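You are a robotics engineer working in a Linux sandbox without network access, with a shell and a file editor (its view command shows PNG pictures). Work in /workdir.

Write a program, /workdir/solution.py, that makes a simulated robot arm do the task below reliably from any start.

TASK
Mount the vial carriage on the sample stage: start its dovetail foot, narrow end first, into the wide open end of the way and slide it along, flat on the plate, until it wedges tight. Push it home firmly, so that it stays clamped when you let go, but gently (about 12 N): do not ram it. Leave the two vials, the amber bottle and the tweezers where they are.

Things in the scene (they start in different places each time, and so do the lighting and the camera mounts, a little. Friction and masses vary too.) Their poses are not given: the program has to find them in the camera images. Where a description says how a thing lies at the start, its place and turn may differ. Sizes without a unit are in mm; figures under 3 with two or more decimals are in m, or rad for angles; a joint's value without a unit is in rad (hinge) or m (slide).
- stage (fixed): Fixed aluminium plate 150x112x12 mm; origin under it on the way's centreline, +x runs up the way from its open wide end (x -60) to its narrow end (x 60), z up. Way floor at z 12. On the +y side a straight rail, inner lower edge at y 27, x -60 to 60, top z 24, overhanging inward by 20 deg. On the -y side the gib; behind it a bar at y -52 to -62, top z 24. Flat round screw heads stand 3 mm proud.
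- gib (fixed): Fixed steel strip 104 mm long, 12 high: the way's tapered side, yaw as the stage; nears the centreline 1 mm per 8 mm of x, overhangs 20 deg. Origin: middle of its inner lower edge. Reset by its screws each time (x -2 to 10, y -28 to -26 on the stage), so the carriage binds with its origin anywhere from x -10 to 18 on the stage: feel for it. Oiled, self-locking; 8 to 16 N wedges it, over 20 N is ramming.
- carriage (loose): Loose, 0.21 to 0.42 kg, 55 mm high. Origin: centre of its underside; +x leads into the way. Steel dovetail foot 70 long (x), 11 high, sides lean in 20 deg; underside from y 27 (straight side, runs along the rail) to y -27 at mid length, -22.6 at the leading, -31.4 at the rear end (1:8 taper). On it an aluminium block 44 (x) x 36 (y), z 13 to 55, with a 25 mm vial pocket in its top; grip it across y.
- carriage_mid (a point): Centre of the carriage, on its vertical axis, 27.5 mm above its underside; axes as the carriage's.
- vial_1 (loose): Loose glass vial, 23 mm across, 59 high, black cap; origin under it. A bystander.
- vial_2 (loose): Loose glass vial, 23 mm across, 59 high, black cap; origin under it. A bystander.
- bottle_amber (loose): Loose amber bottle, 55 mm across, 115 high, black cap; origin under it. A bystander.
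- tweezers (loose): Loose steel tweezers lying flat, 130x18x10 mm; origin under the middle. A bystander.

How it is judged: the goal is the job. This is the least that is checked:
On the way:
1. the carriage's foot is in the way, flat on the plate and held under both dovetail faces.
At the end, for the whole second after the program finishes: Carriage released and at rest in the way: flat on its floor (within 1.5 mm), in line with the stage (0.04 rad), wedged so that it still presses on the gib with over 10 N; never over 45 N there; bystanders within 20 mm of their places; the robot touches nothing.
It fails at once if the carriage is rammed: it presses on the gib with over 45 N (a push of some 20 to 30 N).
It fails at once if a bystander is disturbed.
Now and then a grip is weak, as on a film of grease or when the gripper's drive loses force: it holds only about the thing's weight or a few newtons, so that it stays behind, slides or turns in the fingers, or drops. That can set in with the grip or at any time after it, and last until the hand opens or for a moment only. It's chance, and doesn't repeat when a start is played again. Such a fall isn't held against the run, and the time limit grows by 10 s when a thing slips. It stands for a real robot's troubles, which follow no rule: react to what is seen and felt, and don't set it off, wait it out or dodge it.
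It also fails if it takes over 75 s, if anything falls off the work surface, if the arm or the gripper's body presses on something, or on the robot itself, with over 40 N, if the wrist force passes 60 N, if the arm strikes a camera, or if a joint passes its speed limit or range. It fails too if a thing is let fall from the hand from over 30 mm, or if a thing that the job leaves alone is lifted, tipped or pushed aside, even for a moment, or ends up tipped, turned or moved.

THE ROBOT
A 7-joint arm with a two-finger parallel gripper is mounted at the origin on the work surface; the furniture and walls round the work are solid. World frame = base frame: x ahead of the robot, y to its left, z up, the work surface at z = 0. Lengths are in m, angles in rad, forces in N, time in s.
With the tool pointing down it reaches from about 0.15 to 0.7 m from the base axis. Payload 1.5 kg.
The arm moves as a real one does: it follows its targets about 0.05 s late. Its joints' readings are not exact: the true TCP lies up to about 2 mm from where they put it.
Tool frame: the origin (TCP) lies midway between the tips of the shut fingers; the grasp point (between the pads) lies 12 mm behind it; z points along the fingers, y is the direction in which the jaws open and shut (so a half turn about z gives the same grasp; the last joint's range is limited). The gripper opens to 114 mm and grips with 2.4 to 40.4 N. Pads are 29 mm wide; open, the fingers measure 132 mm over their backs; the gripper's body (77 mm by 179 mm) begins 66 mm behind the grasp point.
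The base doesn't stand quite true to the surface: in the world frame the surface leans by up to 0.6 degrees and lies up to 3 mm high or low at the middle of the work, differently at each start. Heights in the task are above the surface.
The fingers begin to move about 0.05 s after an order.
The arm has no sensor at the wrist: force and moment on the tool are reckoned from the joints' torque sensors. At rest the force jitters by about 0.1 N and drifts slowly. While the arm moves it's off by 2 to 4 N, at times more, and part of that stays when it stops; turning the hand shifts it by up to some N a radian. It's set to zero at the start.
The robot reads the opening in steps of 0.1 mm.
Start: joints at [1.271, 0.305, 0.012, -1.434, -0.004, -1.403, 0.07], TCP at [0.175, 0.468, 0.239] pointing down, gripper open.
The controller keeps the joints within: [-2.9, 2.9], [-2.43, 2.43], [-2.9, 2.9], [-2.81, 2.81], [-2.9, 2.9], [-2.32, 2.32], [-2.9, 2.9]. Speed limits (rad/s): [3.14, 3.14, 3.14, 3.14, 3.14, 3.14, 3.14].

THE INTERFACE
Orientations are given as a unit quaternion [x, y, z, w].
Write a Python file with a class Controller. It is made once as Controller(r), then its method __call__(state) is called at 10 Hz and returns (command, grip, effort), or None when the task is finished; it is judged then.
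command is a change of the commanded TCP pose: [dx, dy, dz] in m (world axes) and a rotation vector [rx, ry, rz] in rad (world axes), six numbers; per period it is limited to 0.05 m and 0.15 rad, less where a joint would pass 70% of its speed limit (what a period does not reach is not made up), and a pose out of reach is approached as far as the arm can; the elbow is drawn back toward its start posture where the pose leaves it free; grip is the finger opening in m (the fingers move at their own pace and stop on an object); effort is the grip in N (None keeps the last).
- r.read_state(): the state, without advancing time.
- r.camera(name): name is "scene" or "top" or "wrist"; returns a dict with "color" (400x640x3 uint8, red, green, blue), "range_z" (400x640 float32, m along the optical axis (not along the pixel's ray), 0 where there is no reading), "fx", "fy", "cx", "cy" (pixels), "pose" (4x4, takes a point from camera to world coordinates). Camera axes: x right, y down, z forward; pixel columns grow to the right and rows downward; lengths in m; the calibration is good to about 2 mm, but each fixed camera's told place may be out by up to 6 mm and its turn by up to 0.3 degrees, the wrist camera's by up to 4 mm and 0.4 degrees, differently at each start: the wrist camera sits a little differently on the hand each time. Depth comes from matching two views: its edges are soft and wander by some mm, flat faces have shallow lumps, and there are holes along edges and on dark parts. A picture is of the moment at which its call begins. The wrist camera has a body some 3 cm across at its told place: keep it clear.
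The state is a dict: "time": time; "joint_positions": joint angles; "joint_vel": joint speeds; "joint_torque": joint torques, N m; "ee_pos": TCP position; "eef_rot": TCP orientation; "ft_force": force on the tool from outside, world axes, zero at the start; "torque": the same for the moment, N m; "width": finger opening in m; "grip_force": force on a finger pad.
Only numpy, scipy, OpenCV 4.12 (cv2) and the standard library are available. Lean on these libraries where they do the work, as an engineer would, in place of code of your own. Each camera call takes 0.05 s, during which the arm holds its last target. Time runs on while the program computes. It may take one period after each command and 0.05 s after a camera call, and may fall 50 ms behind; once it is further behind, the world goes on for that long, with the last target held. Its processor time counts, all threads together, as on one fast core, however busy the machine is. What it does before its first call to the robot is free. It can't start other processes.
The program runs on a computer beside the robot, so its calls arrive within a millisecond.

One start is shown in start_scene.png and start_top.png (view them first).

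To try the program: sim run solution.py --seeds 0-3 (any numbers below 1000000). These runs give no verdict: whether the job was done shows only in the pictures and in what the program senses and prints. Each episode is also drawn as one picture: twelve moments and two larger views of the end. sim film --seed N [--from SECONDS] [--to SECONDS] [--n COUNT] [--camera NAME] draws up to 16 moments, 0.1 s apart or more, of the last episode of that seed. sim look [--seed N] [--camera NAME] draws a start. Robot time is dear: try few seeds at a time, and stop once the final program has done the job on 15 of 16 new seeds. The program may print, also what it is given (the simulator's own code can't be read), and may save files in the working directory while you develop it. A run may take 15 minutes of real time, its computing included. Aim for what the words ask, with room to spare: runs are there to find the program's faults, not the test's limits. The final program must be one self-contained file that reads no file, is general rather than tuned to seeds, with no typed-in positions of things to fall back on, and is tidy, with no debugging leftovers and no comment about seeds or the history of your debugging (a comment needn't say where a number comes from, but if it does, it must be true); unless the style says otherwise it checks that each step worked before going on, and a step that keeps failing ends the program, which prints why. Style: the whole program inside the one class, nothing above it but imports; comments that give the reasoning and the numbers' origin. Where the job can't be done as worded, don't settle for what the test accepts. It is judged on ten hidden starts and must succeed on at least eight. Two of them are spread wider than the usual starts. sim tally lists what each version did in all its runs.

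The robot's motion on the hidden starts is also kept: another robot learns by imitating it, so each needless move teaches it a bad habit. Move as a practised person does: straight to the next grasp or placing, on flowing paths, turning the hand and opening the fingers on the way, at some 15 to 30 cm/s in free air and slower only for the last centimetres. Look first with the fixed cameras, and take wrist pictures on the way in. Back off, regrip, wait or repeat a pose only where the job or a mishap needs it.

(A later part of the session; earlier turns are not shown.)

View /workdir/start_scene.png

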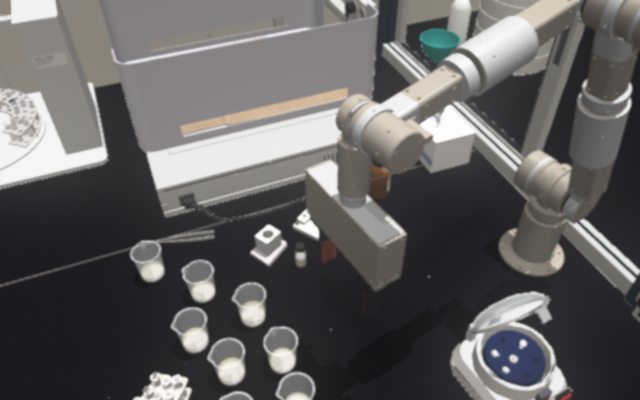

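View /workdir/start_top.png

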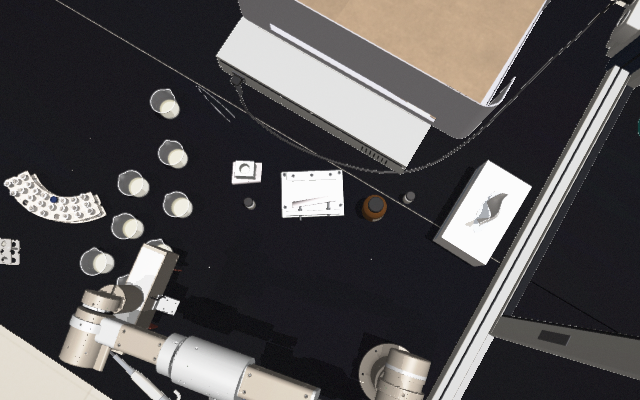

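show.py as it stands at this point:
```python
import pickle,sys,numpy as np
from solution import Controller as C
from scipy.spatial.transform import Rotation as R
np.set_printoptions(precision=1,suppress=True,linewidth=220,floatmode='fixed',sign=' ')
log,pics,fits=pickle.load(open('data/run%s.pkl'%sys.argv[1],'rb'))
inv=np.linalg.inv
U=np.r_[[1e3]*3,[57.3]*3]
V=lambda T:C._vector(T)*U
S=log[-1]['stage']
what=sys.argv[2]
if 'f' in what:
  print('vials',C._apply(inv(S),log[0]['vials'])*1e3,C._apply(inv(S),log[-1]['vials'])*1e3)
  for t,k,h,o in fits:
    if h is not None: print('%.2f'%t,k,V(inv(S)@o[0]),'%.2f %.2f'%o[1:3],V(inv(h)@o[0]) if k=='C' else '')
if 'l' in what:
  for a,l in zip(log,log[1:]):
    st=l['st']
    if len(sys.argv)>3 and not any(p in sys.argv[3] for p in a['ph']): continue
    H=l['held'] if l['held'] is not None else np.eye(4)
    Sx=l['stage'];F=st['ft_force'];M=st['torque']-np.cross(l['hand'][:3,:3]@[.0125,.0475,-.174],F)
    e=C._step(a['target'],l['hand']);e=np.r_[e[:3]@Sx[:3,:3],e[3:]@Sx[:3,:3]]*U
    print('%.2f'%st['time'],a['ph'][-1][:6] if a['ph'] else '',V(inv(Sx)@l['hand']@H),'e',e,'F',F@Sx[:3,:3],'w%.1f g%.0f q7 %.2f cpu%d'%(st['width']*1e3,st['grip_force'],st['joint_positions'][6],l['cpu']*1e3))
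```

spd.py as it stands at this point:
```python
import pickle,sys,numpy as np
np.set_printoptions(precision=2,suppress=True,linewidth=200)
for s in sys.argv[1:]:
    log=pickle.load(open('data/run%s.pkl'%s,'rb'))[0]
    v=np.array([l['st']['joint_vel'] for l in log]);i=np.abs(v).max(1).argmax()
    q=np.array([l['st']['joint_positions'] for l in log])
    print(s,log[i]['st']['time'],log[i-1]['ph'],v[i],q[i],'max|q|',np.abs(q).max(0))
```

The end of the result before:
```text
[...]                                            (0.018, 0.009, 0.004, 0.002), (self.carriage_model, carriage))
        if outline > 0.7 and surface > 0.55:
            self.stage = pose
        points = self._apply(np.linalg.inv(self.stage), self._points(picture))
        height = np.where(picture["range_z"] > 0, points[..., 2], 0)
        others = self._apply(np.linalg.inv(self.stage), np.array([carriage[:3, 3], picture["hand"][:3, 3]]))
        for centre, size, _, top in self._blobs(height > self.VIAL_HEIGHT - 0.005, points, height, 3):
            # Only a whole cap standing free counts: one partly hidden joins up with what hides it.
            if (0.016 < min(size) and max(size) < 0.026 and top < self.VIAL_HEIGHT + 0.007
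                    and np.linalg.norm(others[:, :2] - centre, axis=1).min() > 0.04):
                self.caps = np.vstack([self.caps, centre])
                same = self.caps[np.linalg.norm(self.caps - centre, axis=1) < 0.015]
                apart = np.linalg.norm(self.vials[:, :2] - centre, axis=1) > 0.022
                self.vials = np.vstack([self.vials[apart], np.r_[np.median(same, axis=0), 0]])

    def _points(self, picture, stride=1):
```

```bash
cd /workdir; python3 show.py 10 l | awk '$1>7.3 && $1<11.5' | cut -c1-150; python3 show.py 10 f | awk '$1>7.3 && $1<11.2 && $2=="C"' | cut -c1-150; echo; python3 show.py 28 l | awk '$1>6.5 && $1<12.3' | cut -c1-150; python3 show.py 28 f | awk '$1>6.5 && $1<12.3 && $2=="C"' | grep -E " 0\.[6-9][0-9] 0\.[6-9]"| cut -c1-150; python3 spd.py 24
```

```text
7.45 _slide [-98.3  -5.6  11.3  -0.0   0.0  -0.3] e [-2.3 -0.2 -0.7 -0.0  0.0 -0.3] F [-2.1 -1.8  0.2] w36.0 g2 q7 -0.73 cpu0
7.55 _slide [-95.0  -5.8  10.1  -0.1  -0.0  -0.2] e [-3.6 -0.7 -1.9 -0.1 -0.0 -0.2] F [ 0.2 -2.3 -0.0] w36.0 g2 q7 -0.73 cpu0
7.65 _slide [-90.3  -5.9  10.1  -0.1  -0.0  -0.1] e [-4.7 -1.2 -1.9 -0.1 -0.0 -0.1] F [-1.9 -1.1  1.3] w36.0 g2 q7 -0.75 cpu0
7.75 _slide [-80.2  -5.4  11.3   0.0  -7.5  -0.1] e [-5.0 -0.9 -0.9 -0.1  0.0 -0.1] F [-1.4  0.1  2.5] w36.0 g2 q7 -0.76 cpu9
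7.90 _relax [-74.6  -4.4  11.9   0.0  -7.6  -0.4] e [ 3.1  0.5  0.1 -0.0 -0.1 -0.2] F [-0.2 -2.0  2.1] w36.0 g2 q7 -0.77 cpu0
8.00 _relax [-78.1  -5.0  30.0  -0.2   0.4 179.9] e [ 4.9  0.3  0.5 -0.0 -0.2 -0.2] F [ 1.0 -1.1  0.8] w36.0 g2 q7 -0.77 cpu27
8.15 _open [-80.1  -5.9  29.8  -0.2   0.4 179.8] e [ 2.8 -0.6  0.2 -0.1 -0.1 -0.2] F [-0.9 -0.4  0.4] w38.4 g0 q7 -0.76 cpu0
8.25 _open [-81.7  -6.5  29.5  -0.2   0.3 180.0] e [ 1.3 -1.2 -0.0 -0.1 -0.1 -0.1] F [ 0.1 -1.1  0.5] w47.9 g0 q7 -0.76 cpu41
8.40 _pick [-80.8  -6.0  29.4  -0.0   1.0 179.8] e [ 2.4 -0.7 -0.2 -0.2  0.3 -0.2] F [ 0.0 -1.1 -0.6] w51.8 g0 q7 -0.76 cpu0
8.50 _pick [-78.5  -3.8  29.6  -0.1   3.2 179.4] e [ 5.6  1.6 -0.1 -0.1  0.9 -0.5] F [ 2.2 -1.4 -0.3] w52.0 g0 q7 -0.73 cpu0
8.60 _pick [-83.8  -4.1  29.3  -0.2   6.0 179.6] e [ 1.4  1.4 -0.5  0.0  1.9 -0.2] F [ 0.6 -2.0  0.3] w52.0 g0 q7 -0.68 cpu0
8.70 _pick [-88.5  -6.7  29.2  -0.1   9.6 179.9] e [-2.2 -1.1 -0.7 -0.0  2.0  0.2] F [ 0.7 -1.5 -0.2] w52.0 g0 q7 -0.64 cpu0
8.80 _pick [-90.1  -7.2  29.1  -0.0  13.1 179.9] e [-2.9 -1.5 -1.0 -0.0  1.8  0.3] F [ 2.9 -2.0 -0.6] w52.0 g0 q7 -0.61 cpu0
8.90 _pick [-90.9  -7.4  28.9   0.0  15.5 179.9] e [-3.1 -1.7 -1.2 -0.0  1.1  0.3] F [ 1.9 -1.3  0.7] w52.0 g0 q7 -0.58 cpu0
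9.00 _pick [-90.3  -7.4  29.0   0.0  16.5 179.8] e [-2.5 -1.6 -1.1 -0.1  0.3  0.2] F [ 0.5 -0.8 -0.3] w52.0 g0 q7 -0.58 cpu0
9.10 _pick [-88.2  -5.9  29.9  -0.1  16.7 179.6] e [-0.4 -0.2 -0.2  0.0  0.0  0.0] F [ 2.2 -0.4 -0.5] w49.6 g0 q7 -0.58 cpu0
9.20 _pick [-87.5  -5.4  30.1  -0.1  16.8 179.5] e [ 0.3  0.3  0.0  0.1 -0.0 -0.0] F [ 1.6 -0.9 -1.1] w39.8 g0 q7 -0.58 cpu0
9.30 _pick [-95.4  -5.6   6.8   0.1 -13.1  -0.4] e [ 0.3  0.3  0.1  0.1 -0.0 -0.0] F [ 1.9 -1.2 -2.0] w35.9 g35 q7 -0.58 cpu11
9.45 _slide [-95.9  -5.6   6.7  -0.0 -13.0  -0.3] e [-0.3  0.3 -0.2  0.0 -0.4 -0.0] F [ 0.5 -1.8  1.7] w35.9 g35 q7 -0.58 cpu0
9.55 _slide [-97.9  -5.2   6.7  -0.0 -11.7  -0.0] e [-2.2  0.7 -0.8  0.1 -0.7  0.1] F [-0.5 -1.5  3.1] w35.9 g35 q7 -0.59 cpu37
9.70 _slide [-97.8  -5.4   7.5  -0.1  -9.8   0.4] e [-2.1  0.5 -0.8 -0.0 -0.9  0.5] F [-1.8 -0.8  3.9] w35.9 g35 q7 -0.62 cpu0
9.80 _slide [-96.7  -5.3   8.5  -0.1  -7.6   0.4] e [-1.1  0.5 -0.8 -0.0 -1.1  0.4] F [-1.6 -0.7  0.8] w35.9 g35 q7 -0.64 cpu0
9.90 _slide [-95.3  -5.3   9.6  -0.1  -5.3   0.4] e [ 0.3  0.3 -0.9 -0.1 -1.2  0.3] F [-1.0 -1.3  0.1] w35.9 g35 q7 -0.67 cpu35
10.05 _slide [-92.7  -4.2  10.5  -0.1  -3.2  -0.5] e [ 3.0  1.1 -1.0 -0.0 -1.2 -0.7] F [ 0.1 -2.1 -0.2] w35.9 g35 q7 -0.69 cpu0
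10.15 _slide [-93.0  -5.0  11.1  -0.2  -1.4  -0.2] e [ 2.7  0.3 -1.1 -0.1 -0.9 -0.4] F [ 1.3 -0.1 -3.8] w35.9 g35 q7 -0.71 cpu0
10.25 _slide [-92.8  -5.0  11.8  -0.1  -0.4  -0.2] e [ 3.1  0.4 -0.8 -0.1 -0.5 -0.3] F [ 1.1  0.7 -3.6] w35.9 g35 q7 -0.73 cpu12
10.40 _slide [-95.1  -6.0  12.2  -0.1  -0.0   0.0] e [-0.6 -0.7  0.2 -0.1 -0.0  0.0] F [-0.6 -1.4 -2.8] w35.9 g35 q7 -0.73 cpu0
10.50 _slide [-95.7  -8.3  11.9  -0.2   0.1   0.3] e [-4.3 -3.1 -0.1 -0.2  0.1  0.3] F [-1.0 -2.6 -3.8] w35.9 g35 q7 -0.73 cpu0
10.60 _slide [-92.1  -7.3  12.7  -0.0   0.1   0.5] e [-5.5 -2.4  0.7 -0.0  0.1  0.5] F [-0.8 -0.3 -1.0] w35.8 g35 q7 -0.74 cpu0
10.70 _slide [-81.4  -5.8  10.8   0.1  -9.2   0.2] e [-6.1 -1.4  1.5  0.1  0.2  0.3] F [-2.7 -0.9  1.5] w35.8 g35 q7 -0.75 cpu12
10.85 _relax [-76.2  -4.5  11.2   0.1  -9.4  -0.0] e [ 2.1  0.6  1.3  0.1 -0.0 -0.0] F [ 0.7 -1.1  2.5] w35.8 g35 q7 -0.76 cpu0
10.95 _relax [-68.7  -5.0  34.9  -0.2   3.5 179.8] e [ 4.5  0.8  0.4  0.0 -0.1 -0.3] F [ 1.0 -0.1  0.6] w35.8 g35 q7 -0.75 cpu44
11.10 _open [-70.7  -6.6  35.3  -0.1   3.5 179.8] e [ 2.5 -0.9  0.9 -0.0 -0.1 -0.4] F [ 0.6 -1.0  0.6] w38.2 g0 q7 -0.75 cpu0
11.20 _open [ -73.5   -6.9   36.0   -0.2    3.3 -179.9] e [-0.2 -1.5  1.4  0.0  0.0 -0.1] F [ 0.6 -0.4 -0.6] w47.9 g0 q7 -0.75 cpu50
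11.35 _pick [ -73.4   -5.6   36.4   -0.2    3.7 -180.0] e [ 1.2 -0.1  2.2  0.1  0.5 -0.1] F [ 1.0 -0.7 -1.1] w51.8 g0 q7 -0.75 cpu1
11.45 _pick [-73.2  -3.9  35.6  -0.2   5.3 179.6] e [ 4.6  1.8  2.3  0.1  0.9 -0.4] F [ 1.5 -0.2  0.2] w52.0 g0 q7 -0.72 cpu0
7.75 C [-79.6  -5.0  11.4   0.0  -7.3  -0.0] 0.73 0.89 [ -3.2   0.3 -18.7  -0.2  -7.2 179.9]
8.00 C [-75.0  -4.7  11.8  -0.0  -6.9  -0.2] 0.74 0.89 [ -2.9   0.2 -18.7  -0.3  -6.7 180.0]
8.25 C [-81.4  -5.3   9.6   0.0 -16.6  -0.4] 0.99 0.92 [ -0.1  -0.6 -20.5  -0.1 -16.4 179.6]
8.25 C [-81.5  -6.8   9.9   2.1  17.0 179.6] 0.81 0.86 [  0.0   0.9 -20.2   2.3  16.8  -0.4]
9.30 C [-95.3  -5.1   7.4   0.1 -12.9  -0.3] 0.78 0.93 [  14.3    0.2  -20.1   -0.0    3.6 -179.9]
9.55 C [-97.6  -4.6   7.4   0.1 -11.8  -0.1] 0.80 0.93 [  14.3    0.2  -20.0    0.0    3.5 -179.9]
9.90 C [-95.0  -4.8  10.1  -0.1  -5.0   0.3] 0.78 0.93 [  14.3    0.2  -20.0   -0.0    3.8 -179.9]
10.25 C [-92.3  -4.5  12.1  -0.1  -0.3  -0.3] 0.78 0.91 [  14.3    0.2  -20.1   -0.0    3.7 -179.9]
10.70 C [-81.0  -5.4  11.1   0.1  -9.1   0.1] 0.80 0.93 [   9.4    0.3  -23.2   -0.0   -5.8 -180.0]
10.95 C [-77.3  -4.6  11.4   0.1  -7.9  -0.3] 0.80 0.89 [ 10.2   0.3 -23.3  -0.1  -4.5 180.0]

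6.56 _carry [-12.1  90.6  46.3  -3.4  -0.2  77.3] e [ 1.7  4.3  1.9  0.2  0.6  3.0] F [-0.6 -0.8 -1.4] w35.9 g35 q7 1.01 cpu32
6.71 _carry [-17.7  81.6  46.2  -4.1  -0.2  71.0] e [-0.4  3.2  2.3  0.3  0.6  3.1] F [ 0.6  1.4  0.3] w37.2 g0 q7 1.13 cpu0
6.81 _carry [-19.8  76.2  45.9  -4.6  -0.2  64.5] e [ 1.3  5.9  2.3  0.3  0.6  3.0] F [-0.2 -0.6  0.6] w37.9 g0 q7 1.24 cpu0
6.91 _carry [-23.9  69.3  45.6  -5.2  -0.2  58.1] e [ 1.1  6.9  2.2  0.5  0.6  3.1] F [-0.1 -0.8  2.4] w38.0 g1 q7 1.36 cpu19
7.06 _relax [-24.7  67.2  45.8  -5.6  -0.4  56.2] e [-0.4  1.5  1.3  0.2 -0.1 -0.4] F [-0.9  2.5  4.4] w37.8 g3 q7 1.39 cpu0
7.16 _relax [-24.1  68.1  45.3  -5.6  -0.0  57.2] e [-0.3 -1.0 -0.3 -0.4 -0.2 -1.0] F [-0.5 -0.2  6.6] w37.8 g3 q7 1.37 cpu22
7.31 _set_d [-23.4  69.2  44.4  -5.6  -0.2  58.1] e [ 0.3  0.0  0.8 -0.3 -0.3 -0.0] F [ 0.6 -1.1  9.5] w38.2 g4 q7 1.36 cpu0
7.41 _set_d [-23.4  69.1  42.3  -5.6  -0.1  58.7] e [ 0.4 -0.1  0.7 -0.3 -0.2  0.6] F [ 0.4 -2.0  5.8] w38.7 g3 q7 1.36 cpu0
7.51 _set_d [-22.9  69.6  40.6  -5.5  -0.1  58.6] e [ 0.9  0.5  1.0 -0.3 -0.2  0.5] F [-0.1 -1.8  6.8] w38.7 g3 q7 1.36 cpu0
7.61 _set_d [-23.3  69.5  39.0  -5.5  -0.1  58.6] e [ 0.6  0.4  1.4 -0.3 -0.1  0.5] F [ 0.5 -2.8  7.1] w38.8 g3 q7 1.36 cpu0
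7.71 _set_d [-23.4  69.6  37.4  -5.4  -0.1  58.6] e [ 0.4  0.5  1.8 -0.2 -0.1  0.5] F [ 1.2 -2.3  6.9] w38.8 g3 q7 1.37 cpu0
7.81 _set_d [-23.6  69.7  35.9  -5.4  -0.1  58.6] e [ 0.3  0.6  2.3 -0.2 -0.0  0.5] F [-1.9 -0.9  5.8] w38.8 g3 q7 1.37 cpu0
7.91 _set_d [-23.7  69.8  34.5  -5.3  -0.1  58.6] e [ 0.2  0.7  2.8 -0.2  0.0  0.5] F [-1.4 -0.1  6.7] w38.7 g2 q7 1.37 cpu0
8.01 _set_d [-23.9  70.0  32.8  -5.3  -0.1  58.6] e [ 0.0  0.8  3.2 -0.1  0.1  0.5] F [-0.6 -1.6  7.3] w38.7 g2 q7 1.38 cpu0
8.11 _set_d [-23.9  70.0  30.8  -5.3  -0.1  58.6] e [-0.0  0.8  3.2 -0.1  0.1  0.5] F [-0.6 -1.5  6.9] w38.7 g2 q7 1.38 cpu0
8.21 _set_d [-24.0  70.0  28.8  -5.2  -0.1  58.6] e [-0.1  0.8  3.2 -0.1  0.1  0.5] F [-0.9 -2.1  5.5] w38.7 g2 q7 1.38 cpu0
8.31 _set_d [-24.0  70.0  26.8  -5.2  -0.1  58.6] e [-0.1  0.9  3.2 -0.1  0.1  0.5] F [-0.6 -1.3  6.0] w38.6 g2 q7 1.38 cpu0
8.41 _set_d [-24.1  70.0  24.8  -5.2  -0.1  58.6] e [-0.2  0.9  3.2 -0.1  0.1  0.5] F [-0.9 -1.2  5.5] w38.6 g2 q7 1.39 cpu0
8.51 _set_d [-24.1  70.0  22.8  -5.2  -0.1  58.6] e [-0.2  0.9  3.2 -0.1  0.1  0.5] F [ 0.5 -1.2  5.7] w38.6 g2 q7 1.39 cpu0
8.61 _set_d [-24.2  70.0  20.8  -5.2  -0.1  58.6] e [-0.2  0.9  3.2 -0.1  0.1  0.5] F [-0.6 -0.1  6.4] w38.5 g3 q7 1.39 cpu0
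8.71 _set_d [-24.2  70.1  18.5  -5.2  -0.1  58.6] e [-0.3  1.0  2.9 -0.1  0.1  0.4] F [ 0.5  0.1  5.4] w38.5 g2 q7 1.39 cpu0
8.81 _set_d [-24.2  70.1  15.7  -5.2  -0.1  58.5] e [-0.3  1.0  2.1 -0.1  0.1  0.4] F [-0.4 -1.3  6.5] w38.4 g2 q7 1.40 cpu0
8.91 _set_d [-24.2  70.1  13.3  -5.2  -0.1  58.5] e [-0.3  1.0  1.7 -0.1  0.1  0.4] F [ 0.6 -1.6  6.3] w38.2 g2 q7 1.40 cpu0
9.01 _set_d [-24.1  70.3  11.6  -5.2  -0.2  58.5] e [-0.2  1.2  2.0 -0.1  0.0  0.4] F [-0.1 -0.7  8.5] w38.1 g4 q7 1.40 cpu0
9.11 _set_d [-24.0  71.1  10.7  -5.2  -0.2  58.5] e [-0.1  2.0  3.1  0.0  0.0  0.4] F [-0.9 -0.9 11.2] w38.1 g6 q7 1.40 cpu0
9.21 _set_d [-24.0  72.1   9.2  -5.1  -0.4  58.7] e [-0.1  2.9  3.6  0.2  0.0  0.5] F [-0.3 -0.7 11.2] w38.4 g9 q7 1.40 cpu0
9.31 _set_d [-25.7  73.5  29.6  -5.1  -0.3  58.7] e [ 0.2  4.0  4.9  0.3 -0.1  0.6] F [ 0.2 -2.3 16.3] w38.4 g11 q7 1.41 cpu0
9.41 _open [-26.8  75.7  29.0  -4.8  -0.4  58.6] e [-1.0  6.1  4.3  0.6  0.2  0.5] F [-0.9  0.7 16.2] w39.5 g12 q7 1.41 cpu0
9.51 _open [-29.9  78.0  28.3  -4.3  -0.3  58.7] e [-4.2  8.5  4.1  1.1  0.7  0.6] F [-4.8  3.2 14.9] w48.8 g11 q7 1.41 cpu49
9.66 _rise [-28.5  78.6  28.4  -4.4  -0.4  58.8] e [-2.5  8.9 -0.5  1.0  0.5  0.7] F [-4.0  5.6  9.3] w51.8 g9 q7 1.41 cpu0
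9.76 _rise [-24.0  72.2  31.7  -5.7   0.1  58.3] e [ 3.0  1.8 -9.8 -0.0 -0.3  0.2] F [-0.5  0.9  1.2] w51.9 g0 q7 1.42 cpu0
9.86 _rise [-23.2  62.6  43.1  -6.8   0.8  58.0] e [  5.1  -8.7 -16.0  -1.3  -1.0  -0.1] F [-1.1 -1.5  0.2] w52.0 g0 q7 1.43 cpu0
9.96 _rise [-28.5  65.3  62.6  -6.2   0.7  58.2] e [  1.4  -7.1 -16.7  -0.8  -0.5   0.1] F [-2.5 -1.6  0.3] w52.0 g0 q7 1.43 cpu0
10.06 _rise [-30.0  68.2  84.0  -6.1   0.6  58.1] e [  1.4  -5.3 -15.3  -0.7  -0.4   0.0] F [-1.3 -0.7 -0.4] w52.0 g0 q7 1.43 cpu0
10.16 _relax [-31.8  70.5  93.2  -5.7   0.5  58.0] e [-1.1 -0.3  1.6 -0.1  0.1 -0.1] F [-1.4 -0.8  2.1] w52.0 g0 q7 1.44 cpu0
10.26 _relax [-31.0  68.5  87.9  -5.9   0.7  57.9] e [-0.6  0.9  4.0  0.0  0.2 -0.2] F [-0.2 -0.4  1.5] w52.0 g0 q7 1.44 cpu42
10.41 _rise [-29.4  66.8  84.2  -6.3   0.8  57.8] e [ 1.3 -1.0 -3.1 -0.2 -0.1 -0.3] F [-2.1 -1.2  0.7] w52.0 g0 q7 1.44 cpu0
10.51 _rise [-27.9  65.6  86.3  -6.8   0.8  57.9] e [ 3.4 -2.6 -7.2 -0.5 -0.5 -0.3] F [-0.9 -1.4  0.8] w52.0 g0 q7 1.44 cpu0
10.61 _rise [-29.5  67.1  92.3  -6.6   0.7  58.0] e [ 2.0 -1.4 -4.6 -0.3 -0.3 -0.2] F [ 0.5 -1.8  1.4] w52.0 g0 q7 1.44 cpu0
10.71 _pick [-30.7  68.0  95.6  -6.3   0.7  58.1] e [ 0.9 -0.5 -1.3 -0.2 -0.2 -0.4] F [-0.4 -0.1  0.8] w52.0 g0 q7 1.44 cpu0
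10.81 _pick [-31.8  68.8  97.1  -6.0   0.6  58.9] e [-0.1  0.1  0.2 -0.1 -0.1 -0.7] F [ 0.3 -2.6  0.6] w52.0 g0 q7 1.43 cpu0
10.91 _pick [-33.1  69.9  98.3  -5.5   0.6  60.5] e [-1.2  0.9  1.4  0.0 -0.0 -0.9] F [-0.3 -1.6 -0.1] w52.0 g0 q7 1.41 cpu0
11.01 _pick [-33.0  69.9  98.2  -5.2   0.6  62.6] e [-0.8  0.5  1.3 -0.0 -0.1 -1.2] F [-0.7 -1.6  0.6] w52.0 g0 q7 1.38 cpu0
11.11 _pick [-33.1  70.2  98.0  -4.7   0.6  65.4] e [-0.6  0.2  1.1 -0.1 -0.2 -1.5] F [ 1.0 -1.1  0.3] w52.0 g0 q7 1.34 cpu0
11.21 _pick [-33.3  70.6  97.9  -4.1   0.6  68.7] e [-0.4  0.1  1.0 -0.1 -0.2 -1.7] F [ 0.4 -1.6  0.0] w52.0 g0 q7 1.28 cpu0
11.31 _pick [-33.6  71.2  97.7  -3.4   0.7  72.5] e [-0.3 -0.1  0.9 -0.1 -0.3 -2.0] F [-0.6 -1.5 -1.1] w52.0 g0 q7 1.22 cpu0
11.41 _pick [-34.0  71.8  97.6  -2.6   0.7  76.9] e [-0.2 -0.2  0.8 -0.1 -0.4 -2.2] F [-0.2 -2.7  1.4] w52.0 g0 q7 1.15 cpu0
11.51 _pick [-34.5  72.5  97.5  -1.7   0.7  81.7] e [-0.1 -0.3  0.7 -0.1 -0.4 -2.4] F [-0.9 -2.1  0.7] w52.0 g0 q7 1.07 cpu0
11.61 _pick [-35.2  73.3  97.5  -0.7   0.6  87.0] e [-0.1 -0.5  0.6 -0.0 -0.5 -2.6] F [-0.5 -1.0  0.6] w52.0 g0 q7 0.98 cpu0
11.71 _pick [-35.8  74.2  97.5   0.3   0.6  92.7] e [-0.1 -0.6  0.6  0.1 -0.6 -2.6] F [ 0.4 -1.5 -0.8] w52.0 g0 q7 0.87 cpu0
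11.81 _pick [-36.5  74.6  97.4   1.3   0.6  98.8] e [-0.2 -1.3  0.6  0.1 -0.6 -2.6] F [-0.8 -1.2 -0.4] w52.0 g0 q7 0.76 cpu0
11.91 _pick [-36.8  74.2  97.4   2.4   0.8 105.3] e [ 0.2 -2.7  0.5  0.0 -0.8 -2.6] F [ 0.5 -1.9  0.8] w52.0 g0 q7 0.64 cpu0
12.01 _pick [-37.1  75.6  97.2   3.6   0.8 111.9] e [ 0.7 -2.4  0.4  0.1 -0.9 -2.6] F [-0.9 -2.3 -1.3] w52.0 g0 q7 0.50 cpu0
12.11 _pick [-37.3  76.8  97.0   4.9   0.7 118.7] e [ 1.3 -2.4  0.2  0.2 -0.8 -2.7] F [-0.0 -1.7  0.5] w52.0 g0 q7 0.37 cpu0
12.21 _pick [-36.8  77.3  97.7   6.2   0.7 125.6] e [ 2.6 -3.1  0.9  0.4 -0.8 -2.9] F [ 1.0 -2.2  1.3] w52.0 g0 q7 0.23 cpu0
6.56 C [-12.8  89.1  46.7  -3.9   0.0  77.3] 0.74 0.93 [  0.4  -0.0 -21.2  -0.1   0.3   0.1]
10.26 C [-11.1  81.7  12.1 -28.3  -0.0  67.3] 0.99 0.93 [ 23.2  -1.9 -77.1 -22.4  -1.0   9.3]
10.26 C [ -10.9   81.6   12.2   28.7   -0.1 -112.6] 0.74 0.87 [  23.2   -2.1  -77.1   22.8    0.9 -170.6]
24 9.5167 ['_carry'] [-0.85 -0.14  0.3  -0.11  1.55  0.02 -1.98] [ 0.76  0.52  0.05 -1.62 -0.04 -1.19 -0.72] max|q| [1.27 0.67 0.28 1.92 0.2  1.4  0.89]
```

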